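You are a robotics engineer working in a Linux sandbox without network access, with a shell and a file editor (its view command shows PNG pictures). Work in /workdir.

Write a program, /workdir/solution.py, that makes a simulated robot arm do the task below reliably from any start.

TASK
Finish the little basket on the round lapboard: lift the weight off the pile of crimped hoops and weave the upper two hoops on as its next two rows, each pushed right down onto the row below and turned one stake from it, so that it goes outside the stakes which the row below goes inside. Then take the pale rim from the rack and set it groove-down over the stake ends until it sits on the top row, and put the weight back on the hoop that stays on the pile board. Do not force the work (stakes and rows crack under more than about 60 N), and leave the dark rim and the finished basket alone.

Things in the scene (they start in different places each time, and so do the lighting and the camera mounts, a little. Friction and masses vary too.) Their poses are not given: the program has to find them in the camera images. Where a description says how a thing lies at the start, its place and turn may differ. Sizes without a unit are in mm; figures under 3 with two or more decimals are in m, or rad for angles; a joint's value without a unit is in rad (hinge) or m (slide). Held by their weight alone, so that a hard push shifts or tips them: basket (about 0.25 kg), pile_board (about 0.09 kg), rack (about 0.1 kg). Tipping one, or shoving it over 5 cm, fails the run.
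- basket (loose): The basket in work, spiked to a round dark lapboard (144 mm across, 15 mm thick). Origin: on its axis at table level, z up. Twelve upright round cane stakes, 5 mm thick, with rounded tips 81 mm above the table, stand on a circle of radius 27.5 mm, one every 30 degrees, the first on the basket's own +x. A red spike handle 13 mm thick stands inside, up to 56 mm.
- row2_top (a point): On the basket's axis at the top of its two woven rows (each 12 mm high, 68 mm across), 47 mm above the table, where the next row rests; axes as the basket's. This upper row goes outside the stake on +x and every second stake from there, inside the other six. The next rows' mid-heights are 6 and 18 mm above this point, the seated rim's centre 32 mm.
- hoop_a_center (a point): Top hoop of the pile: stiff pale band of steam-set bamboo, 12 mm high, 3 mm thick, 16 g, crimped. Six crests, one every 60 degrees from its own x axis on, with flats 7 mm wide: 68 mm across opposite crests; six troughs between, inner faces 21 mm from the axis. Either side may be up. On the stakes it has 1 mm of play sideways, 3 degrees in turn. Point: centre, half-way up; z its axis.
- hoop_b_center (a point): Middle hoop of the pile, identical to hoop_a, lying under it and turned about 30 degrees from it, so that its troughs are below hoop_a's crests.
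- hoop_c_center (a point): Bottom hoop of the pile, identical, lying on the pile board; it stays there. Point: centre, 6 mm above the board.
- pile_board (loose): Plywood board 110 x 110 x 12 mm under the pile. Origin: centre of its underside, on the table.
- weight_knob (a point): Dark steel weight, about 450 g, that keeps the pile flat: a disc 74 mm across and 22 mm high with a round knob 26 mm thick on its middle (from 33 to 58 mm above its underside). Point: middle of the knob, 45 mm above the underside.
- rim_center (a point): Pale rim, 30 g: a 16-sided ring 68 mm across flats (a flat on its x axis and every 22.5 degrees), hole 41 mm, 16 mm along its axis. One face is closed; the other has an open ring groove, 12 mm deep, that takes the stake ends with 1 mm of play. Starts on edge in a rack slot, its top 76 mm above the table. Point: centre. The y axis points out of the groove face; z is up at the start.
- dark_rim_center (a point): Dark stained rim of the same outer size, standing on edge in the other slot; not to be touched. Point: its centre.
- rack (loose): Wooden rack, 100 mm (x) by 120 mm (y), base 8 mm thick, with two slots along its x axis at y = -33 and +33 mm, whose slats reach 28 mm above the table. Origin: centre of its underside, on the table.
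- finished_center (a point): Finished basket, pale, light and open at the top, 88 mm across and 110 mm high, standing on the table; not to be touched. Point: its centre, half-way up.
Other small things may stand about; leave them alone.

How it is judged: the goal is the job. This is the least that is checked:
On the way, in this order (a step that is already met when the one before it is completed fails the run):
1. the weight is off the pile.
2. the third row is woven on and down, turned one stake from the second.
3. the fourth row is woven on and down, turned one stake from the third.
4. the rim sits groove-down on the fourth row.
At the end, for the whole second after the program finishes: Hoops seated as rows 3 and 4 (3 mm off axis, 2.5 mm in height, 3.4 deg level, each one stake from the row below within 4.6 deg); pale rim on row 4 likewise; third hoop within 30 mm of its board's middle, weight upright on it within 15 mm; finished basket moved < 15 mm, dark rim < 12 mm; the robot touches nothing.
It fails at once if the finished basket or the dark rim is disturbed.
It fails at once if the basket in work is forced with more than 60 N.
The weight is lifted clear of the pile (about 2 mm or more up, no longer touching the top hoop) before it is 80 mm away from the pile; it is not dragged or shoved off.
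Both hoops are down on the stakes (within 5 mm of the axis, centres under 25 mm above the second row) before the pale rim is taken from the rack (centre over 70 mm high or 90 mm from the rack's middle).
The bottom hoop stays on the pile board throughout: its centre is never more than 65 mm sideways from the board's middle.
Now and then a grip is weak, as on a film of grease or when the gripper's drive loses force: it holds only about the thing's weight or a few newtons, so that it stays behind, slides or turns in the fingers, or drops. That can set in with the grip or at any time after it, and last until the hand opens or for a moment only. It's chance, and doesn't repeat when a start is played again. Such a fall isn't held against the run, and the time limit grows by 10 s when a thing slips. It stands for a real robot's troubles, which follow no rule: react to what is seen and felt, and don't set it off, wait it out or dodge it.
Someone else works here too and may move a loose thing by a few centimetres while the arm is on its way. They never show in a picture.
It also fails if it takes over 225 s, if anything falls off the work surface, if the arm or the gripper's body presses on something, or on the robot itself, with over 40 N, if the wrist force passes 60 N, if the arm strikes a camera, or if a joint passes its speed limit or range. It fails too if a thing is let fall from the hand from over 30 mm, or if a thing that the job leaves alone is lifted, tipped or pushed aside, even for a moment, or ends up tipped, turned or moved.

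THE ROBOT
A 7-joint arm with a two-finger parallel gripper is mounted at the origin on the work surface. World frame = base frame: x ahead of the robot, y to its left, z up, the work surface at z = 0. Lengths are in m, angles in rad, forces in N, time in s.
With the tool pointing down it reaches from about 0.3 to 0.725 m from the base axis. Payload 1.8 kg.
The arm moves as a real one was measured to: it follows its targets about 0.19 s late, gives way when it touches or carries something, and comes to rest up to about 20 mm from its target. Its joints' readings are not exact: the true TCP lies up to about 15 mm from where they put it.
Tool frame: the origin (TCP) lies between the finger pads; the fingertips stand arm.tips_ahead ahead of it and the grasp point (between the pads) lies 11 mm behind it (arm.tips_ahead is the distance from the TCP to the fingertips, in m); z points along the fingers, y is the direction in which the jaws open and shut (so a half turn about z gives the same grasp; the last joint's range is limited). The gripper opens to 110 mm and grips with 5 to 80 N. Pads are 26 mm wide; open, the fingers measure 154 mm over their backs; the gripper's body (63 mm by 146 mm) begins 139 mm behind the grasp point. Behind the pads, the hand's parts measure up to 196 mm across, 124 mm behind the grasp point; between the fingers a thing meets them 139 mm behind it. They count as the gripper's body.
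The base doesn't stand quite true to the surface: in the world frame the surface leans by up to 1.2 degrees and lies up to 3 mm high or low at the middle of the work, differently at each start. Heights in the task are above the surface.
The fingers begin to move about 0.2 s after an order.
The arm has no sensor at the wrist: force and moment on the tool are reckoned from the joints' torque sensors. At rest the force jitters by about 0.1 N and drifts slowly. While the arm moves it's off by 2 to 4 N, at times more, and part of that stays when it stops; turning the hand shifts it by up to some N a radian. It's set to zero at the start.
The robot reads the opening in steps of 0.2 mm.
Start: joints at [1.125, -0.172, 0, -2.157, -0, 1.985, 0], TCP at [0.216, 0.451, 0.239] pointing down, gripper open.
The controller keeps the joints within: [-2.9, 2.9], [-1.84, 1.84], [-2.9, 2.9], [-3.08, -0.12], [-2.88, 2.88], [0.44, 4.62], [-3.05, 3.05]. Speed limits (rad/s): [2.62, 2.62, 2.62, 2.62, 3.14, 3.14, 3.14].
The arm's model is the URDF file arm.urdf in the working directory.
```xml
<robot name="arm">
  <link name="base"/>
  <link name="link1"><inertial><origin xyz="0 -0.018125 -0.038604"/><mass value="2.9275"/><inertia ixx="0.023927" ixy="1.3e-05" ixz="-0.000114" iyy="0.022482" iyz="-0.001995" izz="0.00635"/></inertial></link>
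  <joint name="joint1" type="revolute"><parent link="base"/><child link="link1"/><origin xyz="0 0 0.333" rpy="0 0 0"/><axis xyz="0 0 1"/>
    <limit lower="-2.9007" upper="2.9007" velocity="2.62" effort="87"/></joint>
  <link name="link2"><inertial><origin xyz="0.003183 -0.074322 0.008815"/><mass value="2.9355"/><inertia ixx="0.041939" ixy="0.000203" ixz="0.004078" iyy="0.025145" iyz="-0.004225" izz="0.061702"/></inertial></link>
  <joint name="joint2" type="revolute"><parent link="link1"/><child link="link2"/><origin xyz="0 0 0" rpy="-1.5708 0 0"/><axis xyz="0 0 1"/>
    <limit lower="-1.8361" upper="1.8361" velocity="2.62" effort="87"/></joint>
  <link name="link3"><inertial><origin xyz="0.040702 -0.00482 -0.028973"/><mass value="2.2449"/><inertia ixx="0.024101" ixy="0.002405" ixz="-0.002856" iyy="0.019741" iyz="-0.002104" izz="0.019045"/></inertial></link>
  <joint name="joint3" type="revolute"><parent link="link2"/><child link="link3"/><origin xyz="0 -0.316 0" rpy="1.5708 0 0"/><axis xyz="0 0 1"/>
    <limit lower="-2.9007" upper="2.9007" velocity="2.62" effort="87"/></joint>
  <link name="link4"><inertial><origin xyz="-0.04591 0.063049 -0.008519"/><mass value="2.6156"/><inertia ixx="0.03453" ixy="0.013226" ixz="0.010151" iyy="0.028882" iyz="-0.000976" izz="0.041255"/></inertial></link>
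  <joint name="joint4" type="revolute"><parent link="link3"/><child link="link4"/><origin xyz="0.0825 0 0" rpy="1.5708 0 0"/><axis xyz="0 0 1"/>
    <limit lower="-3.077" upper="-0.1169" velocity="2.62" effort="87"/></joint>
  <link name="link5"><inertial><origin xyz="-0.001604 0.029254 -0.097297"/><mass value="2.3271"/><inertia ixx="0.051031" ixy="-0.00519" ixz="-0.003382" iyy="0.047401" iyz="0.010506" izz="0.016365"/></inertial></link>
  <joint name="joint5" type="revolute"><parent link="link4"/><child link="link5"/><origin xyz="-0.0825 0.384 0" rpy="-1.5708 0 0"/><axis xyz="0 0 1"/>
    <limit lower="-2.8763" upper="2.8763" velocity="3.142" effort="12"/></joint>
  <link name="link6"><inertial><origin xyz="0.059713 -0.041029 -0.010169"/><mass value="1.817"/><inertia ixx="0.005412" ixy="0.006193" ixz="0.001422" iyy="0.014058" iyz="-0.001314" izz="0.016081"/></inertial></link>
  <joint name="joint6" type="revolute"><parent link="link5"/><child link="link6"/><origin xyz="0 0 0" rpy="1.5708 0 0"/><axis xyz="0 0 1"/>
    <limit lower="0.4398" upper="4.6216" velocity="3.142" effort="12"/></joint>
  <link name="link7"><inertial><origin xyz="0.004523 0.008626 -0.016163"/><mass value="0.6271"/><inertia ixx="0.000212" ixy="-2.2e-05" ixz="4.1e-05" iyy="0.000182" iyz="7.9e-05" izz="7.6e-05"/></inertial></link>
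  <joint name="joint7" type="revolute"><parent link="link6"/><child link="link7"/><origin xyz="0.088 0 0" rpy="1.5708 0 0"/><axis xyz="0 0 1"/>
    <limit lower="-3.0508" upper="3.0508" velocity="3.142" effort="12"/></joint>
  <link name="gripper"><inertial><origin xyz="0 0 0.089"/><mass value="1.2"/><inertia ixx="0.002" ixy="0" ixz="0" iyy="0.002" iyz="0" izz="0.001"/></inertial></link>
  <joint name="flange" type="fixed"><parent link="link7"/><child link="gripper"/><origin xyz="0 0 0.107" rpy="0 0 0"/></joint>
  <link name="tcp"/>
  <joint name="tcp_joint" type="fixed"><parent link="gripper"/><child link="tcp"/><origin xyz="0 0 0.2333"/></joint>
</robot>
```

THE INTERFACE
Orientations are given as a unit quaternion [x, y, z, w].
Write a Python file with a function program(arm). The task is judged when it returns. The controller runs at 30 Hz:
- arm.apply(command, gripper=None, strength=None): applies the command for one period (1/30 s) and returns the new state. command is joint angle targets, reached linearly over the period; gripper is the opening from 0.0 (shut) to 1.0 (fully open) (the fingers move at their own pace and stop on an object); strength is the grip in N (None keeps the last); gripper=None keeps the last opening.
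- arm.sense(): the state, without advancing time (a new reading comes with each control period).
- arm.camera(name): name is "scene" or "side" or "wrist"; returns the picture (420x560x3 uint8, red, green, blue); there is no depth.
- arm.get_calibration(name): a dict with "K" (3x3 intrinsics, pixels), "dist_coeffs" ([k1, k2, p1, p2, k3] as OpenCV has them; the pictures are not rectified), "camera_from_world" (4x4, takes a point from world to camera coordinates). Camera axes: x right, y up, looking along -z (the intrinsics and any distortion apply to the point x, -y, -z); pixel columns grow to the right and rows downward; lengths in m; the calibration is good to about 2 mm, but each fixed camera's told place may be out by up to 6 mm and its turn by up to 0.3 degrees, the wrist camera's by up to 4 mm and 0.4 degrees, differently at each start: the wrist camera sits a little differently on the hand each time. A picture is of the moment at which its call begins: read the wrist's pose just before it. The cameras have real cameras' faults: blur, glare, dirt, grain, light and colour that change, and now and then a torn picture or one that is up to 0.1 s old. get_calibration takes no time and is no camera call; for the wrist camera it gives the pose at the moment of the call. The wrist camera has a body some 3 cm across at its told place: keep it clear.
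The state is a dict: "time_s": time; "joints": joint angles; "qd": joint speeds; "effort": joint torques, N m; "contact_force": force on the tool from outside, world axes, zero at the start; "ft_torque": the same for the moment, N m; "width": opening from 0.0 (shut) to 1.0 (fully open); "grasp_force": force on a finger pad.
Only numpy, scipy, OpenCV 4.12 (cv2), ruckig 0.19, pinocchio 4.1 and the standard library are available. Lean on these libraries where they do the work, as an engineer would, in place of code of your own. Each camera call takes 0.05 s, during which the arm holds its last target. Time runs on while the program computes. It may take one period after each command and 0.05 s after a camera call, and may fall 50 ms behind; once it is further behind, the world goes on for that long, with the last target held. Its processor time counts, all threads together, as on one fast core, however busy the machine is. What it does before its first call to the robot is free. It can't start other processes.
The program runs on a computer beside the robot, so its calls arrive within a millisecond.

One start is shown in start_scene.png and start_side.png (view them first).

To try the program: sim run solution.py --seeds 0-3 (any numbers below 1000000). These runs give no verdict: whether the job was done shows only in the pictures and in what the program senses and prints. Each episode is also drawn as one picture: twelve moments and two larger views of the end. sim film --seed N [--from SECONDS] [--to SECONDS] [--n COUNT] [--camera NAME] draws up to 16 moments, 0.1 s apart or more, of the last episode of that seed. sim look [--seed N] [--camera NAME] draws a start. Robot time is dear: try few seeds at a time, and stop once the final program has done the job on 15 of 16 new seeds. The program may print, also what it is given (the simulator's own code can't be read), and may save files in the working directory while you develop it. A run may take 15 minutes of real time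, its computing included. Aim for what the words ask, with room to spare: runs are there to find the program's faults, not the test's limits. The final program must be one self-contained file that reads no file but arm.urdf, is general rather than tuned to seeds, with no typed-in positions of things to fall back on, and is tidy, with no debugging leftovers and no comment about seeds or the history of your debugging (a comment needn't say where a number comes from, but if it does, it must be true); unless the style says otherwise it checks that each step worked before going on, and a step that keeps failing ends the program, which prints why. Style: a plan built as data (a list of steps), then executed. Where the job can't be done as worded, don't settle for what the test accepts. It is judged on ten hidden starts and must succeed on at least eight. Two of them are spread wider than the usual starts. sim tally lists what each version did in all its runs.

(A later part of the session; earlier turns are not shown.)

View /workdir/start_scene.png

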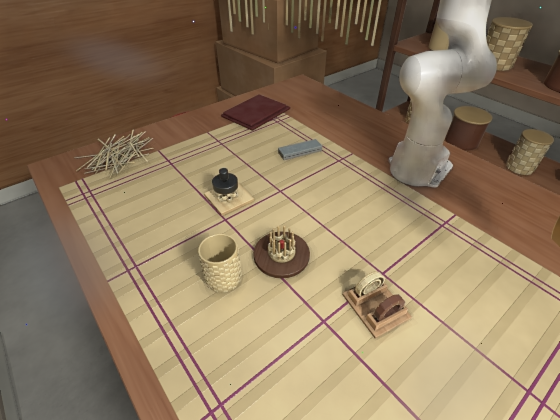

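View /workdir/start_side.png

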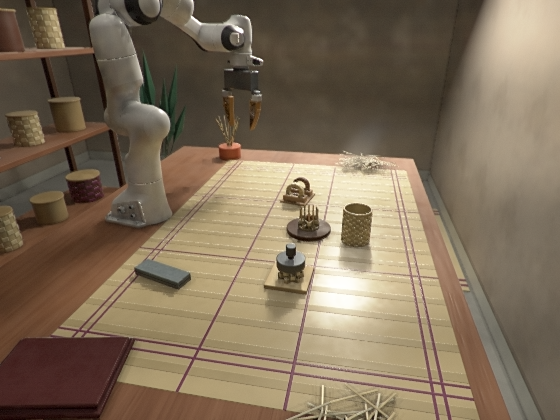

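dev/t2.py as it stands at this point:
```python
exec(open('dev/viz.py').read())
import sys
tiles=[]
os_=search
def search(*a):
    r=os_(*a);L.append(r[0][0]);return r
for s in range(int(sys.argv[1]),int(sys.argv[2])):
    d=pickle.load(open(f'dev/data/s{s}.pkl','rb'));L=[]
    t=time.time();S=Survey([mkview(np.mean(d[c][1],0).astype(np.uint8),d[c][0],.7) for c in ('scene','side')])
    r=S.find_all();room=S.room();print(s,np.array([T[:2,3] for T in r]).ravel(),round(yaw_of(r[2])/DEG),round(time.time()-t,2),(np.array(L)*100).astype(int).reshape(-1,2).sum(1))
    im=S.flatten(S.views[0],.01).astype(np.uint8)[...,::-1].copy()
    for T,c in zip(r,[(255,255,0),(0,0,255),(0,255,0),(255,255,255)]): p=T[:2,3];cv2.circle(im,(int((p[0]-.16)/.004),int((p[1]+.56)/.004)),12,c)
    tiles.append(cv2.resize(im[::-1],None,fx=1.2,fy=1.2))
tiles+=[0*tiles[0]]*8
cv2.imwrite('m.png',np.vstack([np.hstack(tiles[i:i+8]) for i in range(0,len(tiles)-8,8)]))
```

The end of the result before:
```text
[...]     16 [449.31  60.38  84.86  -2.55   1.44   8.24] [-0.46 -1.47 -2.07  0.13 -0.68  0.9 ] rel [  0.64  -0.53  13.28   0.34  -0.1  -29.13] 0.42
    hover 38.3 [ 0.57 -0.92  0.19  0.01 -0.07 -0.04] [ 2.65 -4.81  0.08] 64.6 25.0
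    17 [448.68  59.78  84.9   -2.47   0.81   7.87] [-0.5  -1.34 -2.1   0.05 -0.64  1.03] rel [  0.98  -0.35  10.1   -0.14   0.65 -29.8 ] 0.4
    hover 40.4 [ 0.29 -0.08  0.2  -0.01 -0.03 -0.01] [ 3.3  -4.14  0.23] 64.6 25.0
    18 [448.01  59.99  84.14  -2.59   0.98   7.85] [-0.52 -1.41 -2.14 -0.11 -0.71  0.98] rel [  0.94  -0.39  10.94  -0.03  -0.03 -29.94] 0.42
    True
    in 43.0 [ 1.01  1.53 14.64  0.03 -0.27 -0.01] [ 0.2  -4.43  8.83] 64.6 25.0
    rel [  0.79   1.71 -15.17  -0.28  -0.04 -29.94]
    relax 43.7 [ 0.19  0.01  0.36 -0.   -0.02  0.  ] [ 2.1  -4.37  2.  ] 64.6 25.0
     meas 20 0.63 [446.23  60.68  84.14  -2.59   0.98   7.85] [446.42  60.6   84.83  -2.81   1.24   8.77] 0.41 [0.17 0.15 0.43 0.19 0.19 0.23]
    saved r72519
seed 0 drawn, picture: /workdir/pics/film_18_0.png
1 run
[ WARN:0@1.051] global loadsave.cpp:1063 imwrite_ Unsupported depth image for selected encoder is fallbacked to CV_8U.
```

```bash
cd /workdir; cat >> dev/viz.py <<'E'
def load(n):
    R=pickle.load(open(f'/workdir/dev/data/{n}.pkl','rb'));V=[]
    for i,d in enumerate(R['views']):
        v=View(d['image'].astype('f'),d['K'],d['camera'],d['blur']);v.clear=d['clear'];v.tool=d['tool'];v.t=d['t'];v.index=i;v.width=d['width'];V.append(v)
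    return R,V
def bodies(f): return [Body(globals()[k[0]](*k[1],**k[2]),T,d) for k,T,d in f['bodies']]
def crop(v,f=3,box=(130,310,175,375)):
    c=v.image[box[0]:box[1],box[2]:box[3],::-1].astype(np.uint8);c=cv2.resize(c,None,fx=f,fy=f,interpolation=cv2.INTER_CUBIC);cv2.putText(c,f'{v.index} t={v.t:.1f}',(5,20),0,.6,(255,0,0),2);return c
def grid(T,n): T=T+[0*T[0]]*(-len(T)%n);return np.vstack([np.hstack(T[i:i+n]) for i in range(0,len(T),n)])
def trace(R,t0,t1,step=2):
    k=Kinematics()
    for w,c,s,b,f in R['log'][::step]:
        if t0<=s['time_s']<=t1: print(round(s['time_s'],2),k.tool(s['joints'])[:3,3]*1e3,difference(k.tool(w),k.tool(s['joints']))/doubt(1,1,1,1),s['contact_force'],round(s['width']*110,1),round(s['grasp_force'],1))
E
cat > dev/t4.py <<'E'
exec(open('dev/viz.py').read())
R,V=load('r72519')
cv2.imwrite('m.png',grid([crop(V[i]) for i in (6,8,10,11,12,13,14,15,18,19,20)],3))
last={f['view']:f for f in R['fits']}
cv2.imwrite('m2.png',np.vstack([show(Matcher(V[i],bodies(last[i])),last[i]['poses']) for i in (10,15,18,20)]))
trace(R,40,44)
E
python dev/t4.py
```

View /workdir/m.png

View /workdir/m2.png

```text
40.03 [449.05  58.44  93.14] [ 0.72 -0.04  0.34 -0.   -0.11 -0.01] [ 3.46 -4.19 -0.23] 64.6 25.0
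40.1 [448.98  58.45  93.11] [ 0.64 -0.03  0.31  0.   -0.1  -0.01] [ 3.17 -4.3  -0.01] 64.6 25.0
40.17 [448.95  58.44  93.11] [ 0.62 -0.04  0.31  0.   -0.09 -0.01] [ 3.52 -4.12  0.02] 64.6 25.0
40.23 [448.89  58.44  93.08] [ 0.55 -0.05  0.28 -0.   -0.08 -0.01] [ 3.49 -4.28 -0.03] 64.6 25.0
40.3 [448.81  58.43  93.06] [ 0.47 -0.05  0.26 -0.   -0.07 -0.01] [ 3.25 -4.16  0.08] 64.6 25.0
40.37 [448.71  58.42  93.03] [ 0.37 -0.06  0.23 -0.   -0.05 -0.01] [ 3.46 -4.09  0.17] 64.6 25.0
40.43 [448.62  58.4   93.  ] [ 0.29 -0.08  0.2  -0.01 -0.03 -0.01] [ 3.3  -4.14  0.23] 64.6 25.0
40.5 [448.58  58.41  92.99] [ 0.24 -0.07  0.19 -0.01 -0.03 -0.01] [ 3.24 -4.02  0.06] 64.6 25.0
40.96 [448.58  58.4   92.99] [ 0.24 -0.08  0.22 -0.01 -0.03 -0.01] [ 3.5  -3.99  0.23] 64.6 25.0
41.02 [448.57  58.4   92.99] [ 0.24 -0.08  0.82 -0.01 -0.03 -0.01] [ 3.23 -3.83  0.07] 64.6 25.0
41.09 [448.57  58.4   92.98] [ 0.23 -0.08  2.1  -0.01 -0.03 -0.01] [ 3.22 -4.27  0.25] 64.6 25.0
41.16 [448.57  58.41  92.98] [ 0.24 -0.07  3.44 -0.01 -0.03 -0.01] [ 3.55 -4.24  0.34] 64.6 25.0
41.23 [448.42  58.54  92.83] [ 0.09  0.06  4.62 -0.01 -0.01  0.01] [ 3.57 -4.09  0.26] 64.6 25.0
41.29 [448.11  58.73  92.36] [-0.23  0.24  5.47 -0.01  0.04  0.03] [ 3.37 -4.24  0.45] 64.6 25.0
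41.36 [447.84  58.91  91.52] [-0.5   0.42  5.97 -0.01  0.06  0.04] [ 3.56 -4.03  0.03] 64.6 25.0
41.42 [447.64  58.97  90.36] [-0.69  0.48  6.14  0.01  0.08  0.04] [ 3.74 -3.94  0.48] 64.6 25.0
41.49 [447.49  59.04  88.97] [-0.84  0.56  6.09  0.04  0.1   0.03] [ 3.3  -3.77  0.12] 64.6 25.0
41.56 [447.39  59.13  87.49] [-0.94  0.64  5.95  0.07  0.12  0.02] [ 3.11 -3.2   0.31] 64.6 25.0
41.62 [447.32  59.23  85.98] [-1.01  0.75  5.77  0.09  0.14  0.01] [ 3.28 -3.3  -0.17] 64.6 25.0
41.69 [447.27  59.34  84.5 ] [-1.06  0.86  5.62  0.11  0.15  0.01] [ 2.82 -3.04  0.06] 64.6 25.0
41.76 [447.23  59.43  83.07] [-1.1   0.95  5.52  0.11  0.16  0.02] [ 2.96 -3.07 -0.04] 64.6 25.0
41.83 [447.23  59.48  81.69] [-1.11  1.    5.48  0.11  0.17  0.02] [ 2.99 -3.26  0.05] 64.6 25.0
41.89 [447.22  59.5   80.34] [-1.11  1.02  5.46  0.11  0.17  0.02] [ 3.11 -3.13 -0.06] 64.6 25.0
41.96 [447.23  59.54  79.03] [-1.1   1.05  5.49  0.11  0.17  0.02] [ 3.26 -3.64  0.24] 64.6 25.0
42.02 [447.25  59.56  77.73] [-1.09  1.08  5.51  0.11  0.17  0.02] [ 3.21 -3.5  -0.35] 64.6 25.0
42.09 [447.26  59.59  76.42] [-1.08  1.11  5.54  0.11  0.17  0.02] [ 3.49 -3.77 -0.72] 64.6 25.0
42.16 [447.27  59.62  75.11] [-1.06  1.14  5.57  0.11  0.17  0.02] [ 3.48 -3.7  -0.87] 64.6 25.0
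42.23 [447.28  59.66  73.8 ] [-1.05  1.18  5.58  0.11  0.16  0.03] [ 3.59 -3.72 -0.8 ] 64.6 25.0
42.29 [447.29  59.7   72.47] [-1.05  1.22  5.59  0.11  0.16  0.03] [ 3.31 -4.11 -0.67] 64.6 25.0
42.36 [447.31  59.71  71.15] [-1.03  1.23  5.6   0.11  0.16  0.03] [ 3.14 -4.48 -0.6 ] 64.6 25.0
42.42 [447.32  59.76  69.83] [-1.01  1.27  5.61  0.11  0.16  0.03] [ 3.21 -4.11 -0.52] 64.6 25.0
42.49 [447.33  59.79  68.5 ] [-1.01  1.31  5.62  0.11  0.16  0.03] [ 3.43 -4.29 -0.18] 64.6 25.0
42.56 [447.32  59.82  67.18] [-1.01  1.34  5.63  0.11  0.16  0.03] [ 2.74 -4.29  1.7 ] 64.6 25.0
42.62 [447.87  59.91  67.04] [-0.47  1.43  6.83  0.11  0.08  0.02] [ 2.43 -4.49  3.73] 64.6 25.0
42.69 [448.04  59.94  67.05] [-0.29  1.46  8.17  0.1   0.04  0.02] [ 2.1  -4.2   3.42] 64.6 25.0
42.76 [448.19  59.96  67.02] [-0.14  1.48  9.47  0.09 -0.    0.02] [ 1.91 -4.29  4.24] 64.6 25.0
42.83 [448.53  59.98  66.97] [ 0.2   1.5  10.75  0.08 -0.09  0.02] [ 2.13 -3.99  5.15] 64.6 25.0
42.89 [449.04  60.    66.93] [ 0.7   1.52 12.05  0.07 -0.19  0.01] [ 1.77 -4.08  6.16] 64.6 25.0
42.96 [449.33  60.01  66.86] [ 0.99  1.53 13.31  0.05 -0.26 -0.  ] [ 0.65 -4.19  8.15] 64.6 25.0
43.02 [449.34  60.02  66.85] [ 1.01  1.53 14.64  0.03 -0.27 -0.01] [ 0.2  -4.43  8.83] 64.6 25.0
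43.09 [449.35  60.02  66.81] [ 1.01  1.54 14.59  0.01 -0.28 -0.01] [-0.45 -4.4  10.55] 64.6 25.0
43.31 [449.34  60.02  66.8 ] [ 0.76  1.25 11.67  0.01 -0.22 -0.01] [-0.38 -4.28 10.59] 64.6 25.0
43.38 [449.34  60.02  66.8 ] [ 0.33  0.65  5.84  0.01 -0.11 -0.  ] [-0.56 -4.28 10.51] 64.6 25.0
43.44 [449.42  60.02  66.92] [ 0.08 -0.01  0.13 -0.   -0.02  0.  ] [-0.08 -3.87  7.35] 64.6 25.0
43.51 [449.5   60.01  67.05] [ 0.16 -0.02  0.25 -0.   -0.03  0.  ] [ 0.82 -3.65  3.97] 64.6 25.0
43.58 [449.53  60.02  67.1 ] [ 0.19 -0.01  0.3  -0.   -0.04  0.  ] [ 1.32 -3.86  3.  ] 64.6 25.0
43.64 [449.53  60.04  67.16] [ 0.19  0.01  0.36 -0.   -0.02  0.  ] [ 2.33 -4.31  2.03] 64.6 25.0
43.71 [449.54  60.04  67.16] [ 0.2   0.02  0.36 -0.   -0.02  0.  ] [ 2.23 -4.32  1.86] 64.6 25.0
43.77 [449.53  60.04  67.16] [ 0.19  0.01  0.36 -0.   -0.02  0.  ] [ 2.29 -4.34  1.95] 64.6 25.0
43.84 [449.53  60.04  67.16] [ 0.19  0.01  0.36 -0.   -0.02  0.  ] [ 2.06 -4.29  2.05] 64.6 25.0
43.91 [449.54  60.03  67.16] [ 0.19  0.01  0.36 -0.   -0.02  0.  ] [ 2.21 -4.34  1.99] 64.6 25.0
43.98 [449.54  60.04  67.16] [ 0.19  0.01  0.36 -0.   -0.02  0.  ] [ 2.21 -4.06 -0.  ] 69.3 0.0
```

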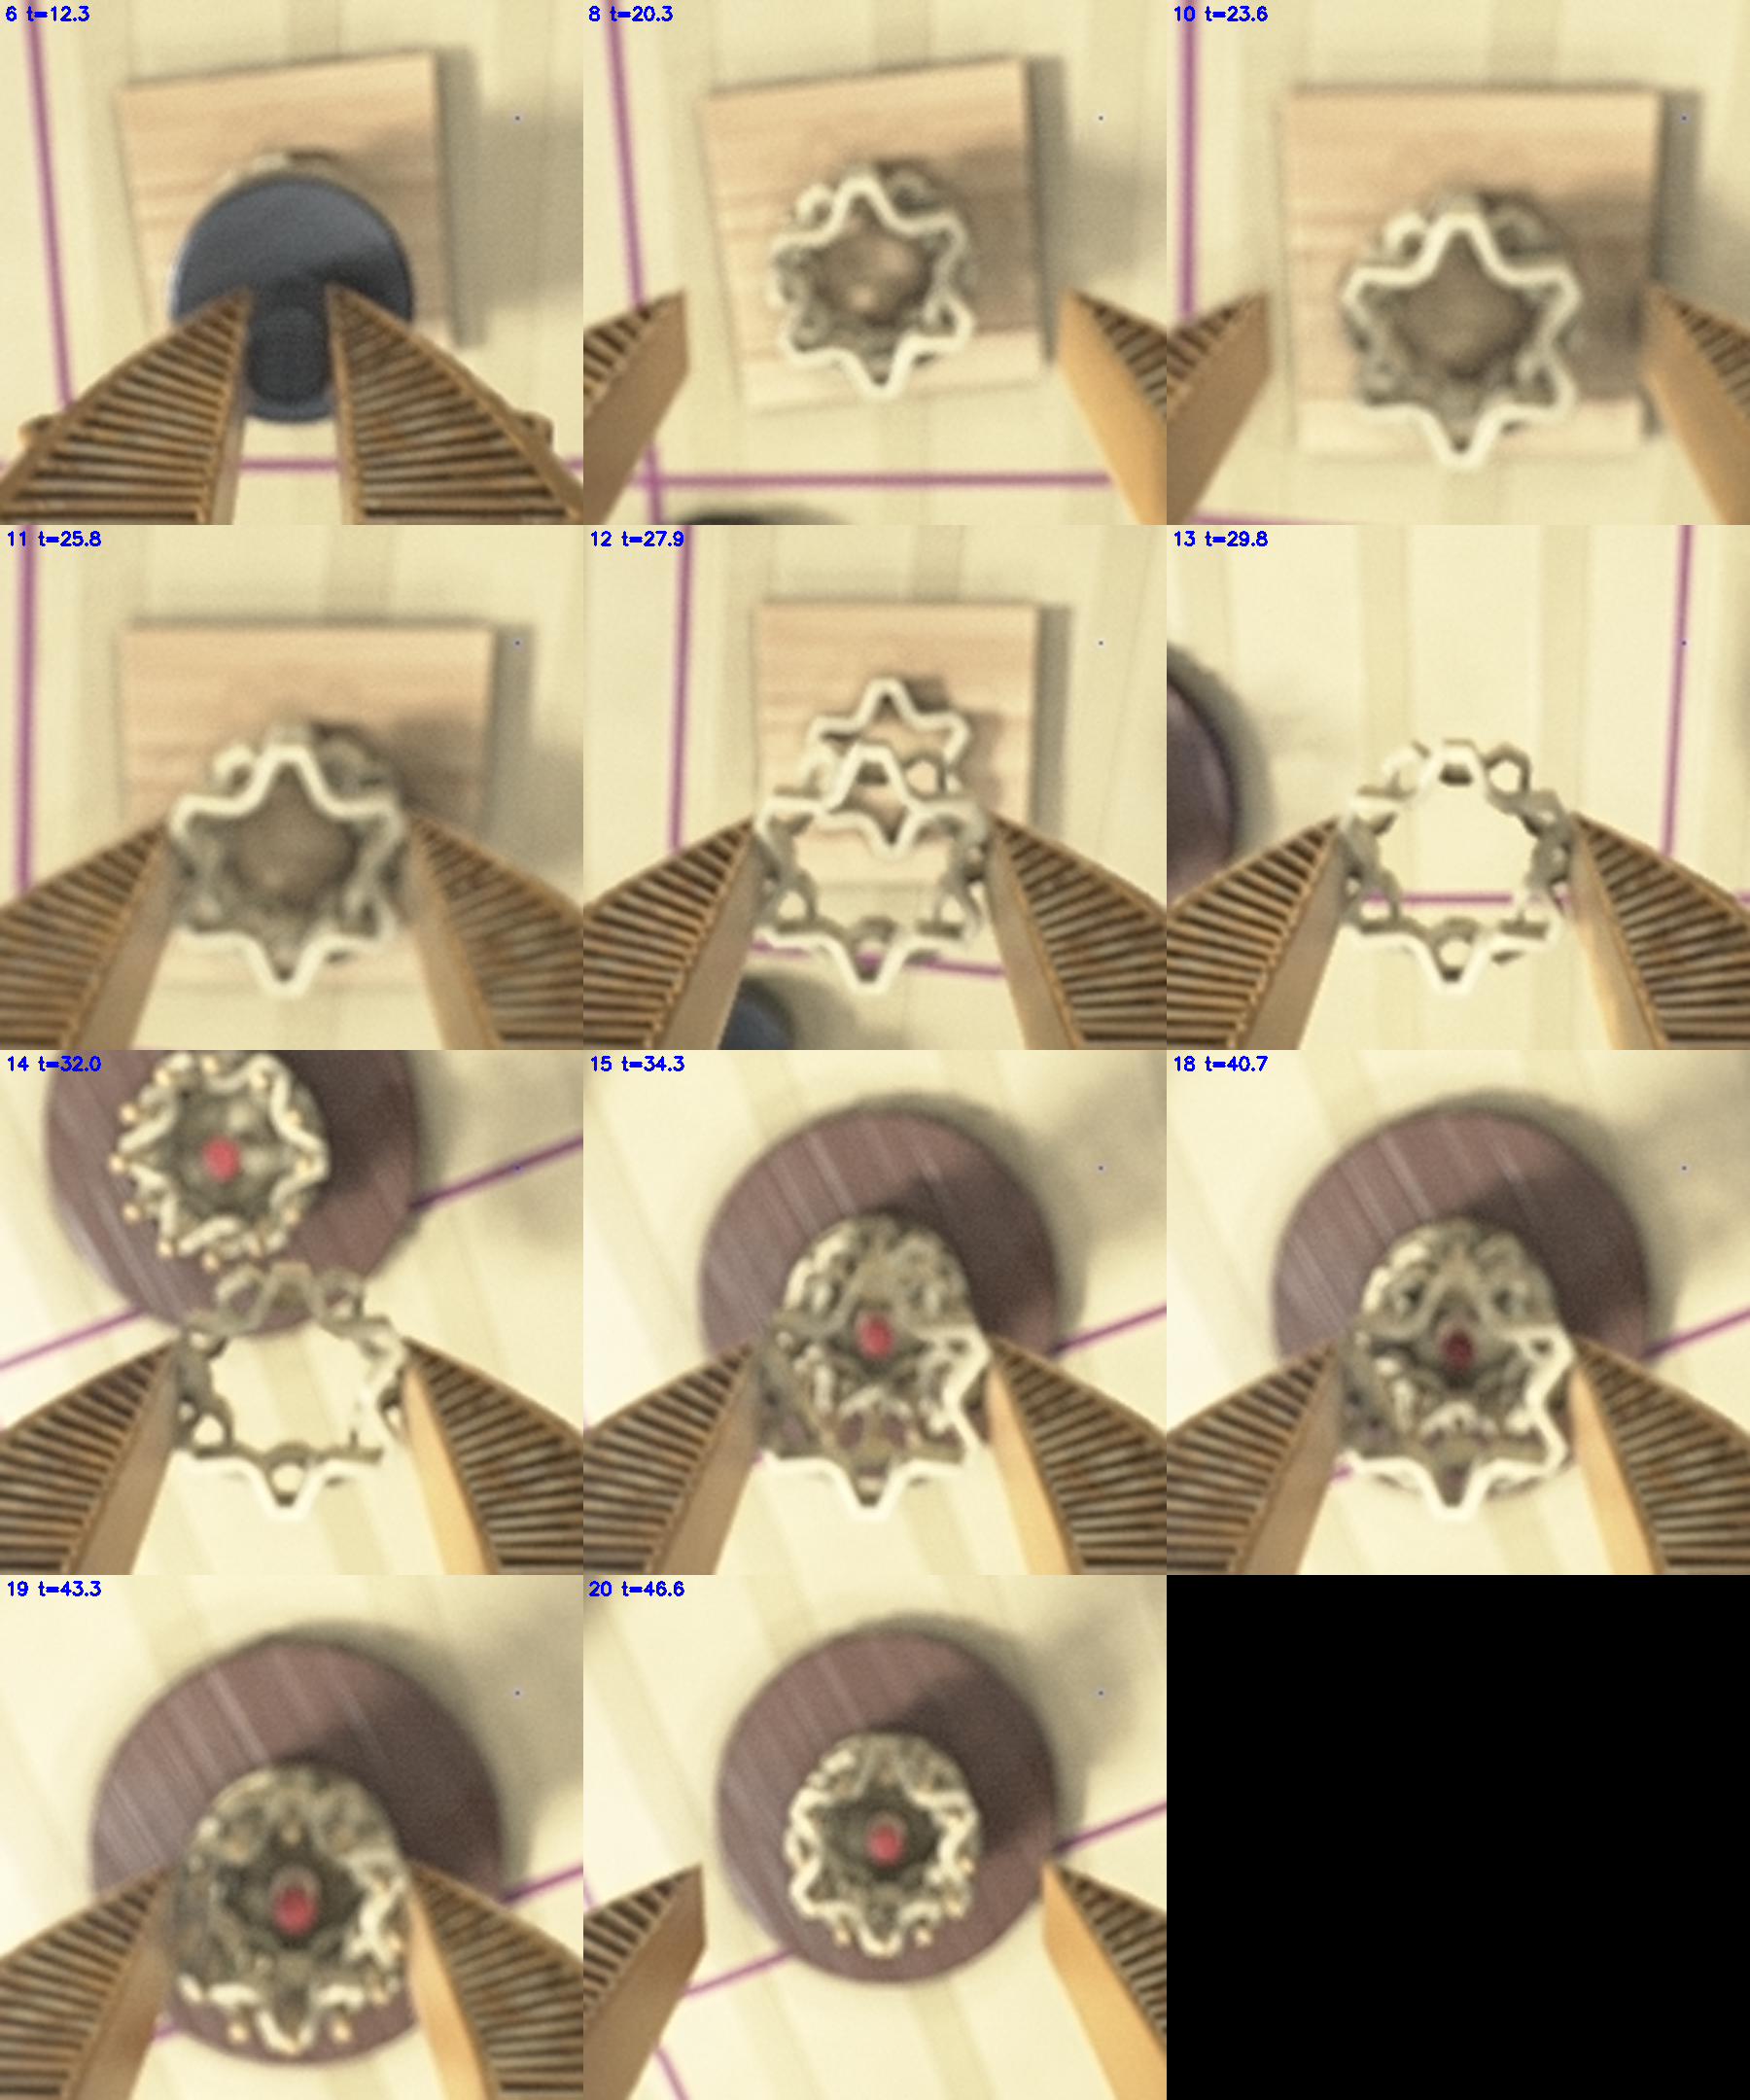

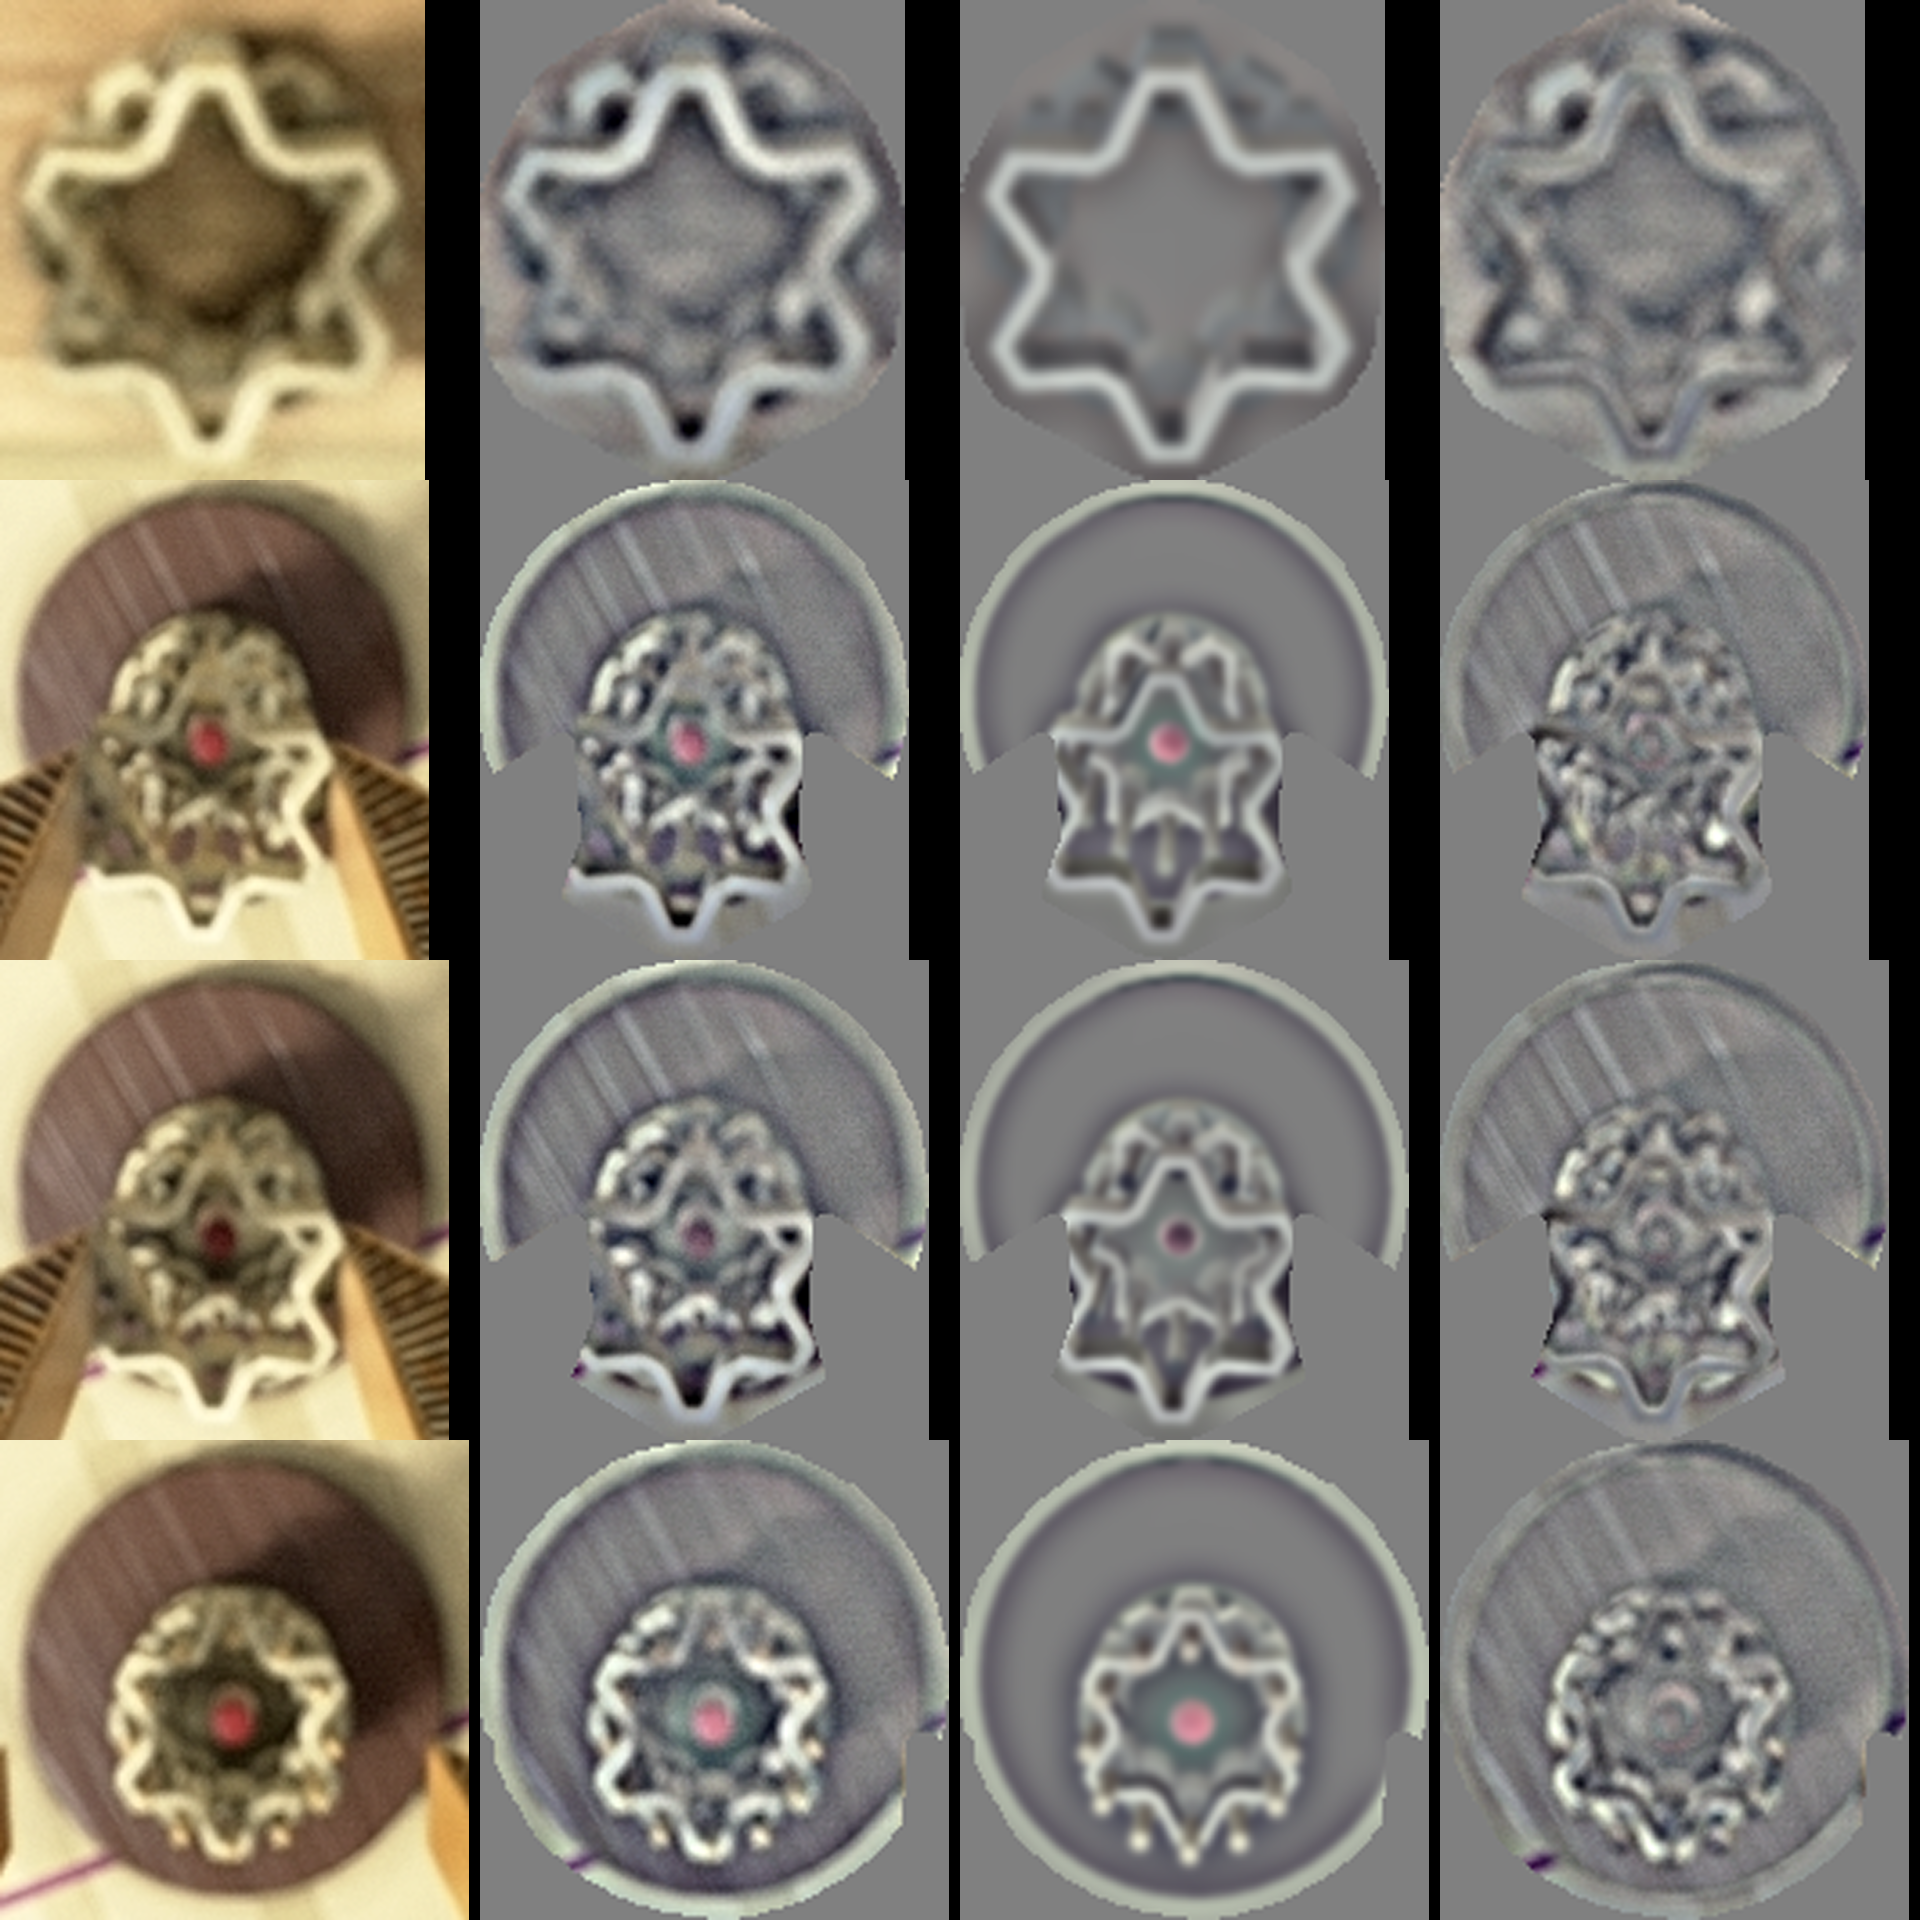

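```bash
cd /workdir; cat > dev/t5.py <<'E'
exec(open('dev/viz.py').read())
import sys
R,V=load(sys.argv[1]);k=Kinematics();L=R['log'];S=Servo
t=np.array([l[2]['time_s'] for l in L]);q=np.array([l[2]['joints'] for l in L]);c=np.array([l[1] for l in L]);w=np.array([l[0] for l in L]);b=np.array([l[3] for l in L]);f=np.array([l[4] for l in L])
qd=np.array([l[2]['qd'] for l in L]);v=np.gradient(q,t,axis=0);a=np.gradient(v,t,axis=0)
cd=np.array([np.interp(t-.08,t,c[:,j]) for j in range(7)]).T;wd=np.array([np.interp(t-.19,t,w[:,j]) for j in range(7)]).T
sp=[]
for i in range(len(t)):
    J=k.jacobian(q[i]);sp.append((S.JOINT_SPRING+J.T@S.TOOL_SPRING@J)@(cd[i]-q[i])-(S.JOINT_DAMPER+J.T@S.TOOL_DAMPER@J)@v[i]-k.inertia(q[i])@a[i])
sp=np.array(sp);t0,t1=float(sys.argv[2]),float(sys.argv[3])
im=np.full((1750,1900,3),255,np.uint8)
for j in range(7):
    y0=125+250*j;cv2.line(im,(0,y0),(1900,y0),(200,200,200));m=np.median(b[:,j])
    for sig,col in (((b+f)[:,j]*60-m*60,(0,160,0)),((b-f)[:,j]*60-m*60,(0,160,0)),((sp[:,j]-m)*60,(255,0,0)),(np.arcsinh(v[:,j]/.003)*15,(0,0,255)),((wd-q)[:,j]*1e4,(0,0,0))):
        cv2.polylines(im,[np.c_[(t-t0)*1900/(t1-t0),y0-np.clip(sig,-124,124)].astype(np.int32)],0,col)
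cv2.imwrite('m3.png',im)
E
python dev/t5.py r72519 20 45
```

View /workdir/m3.png

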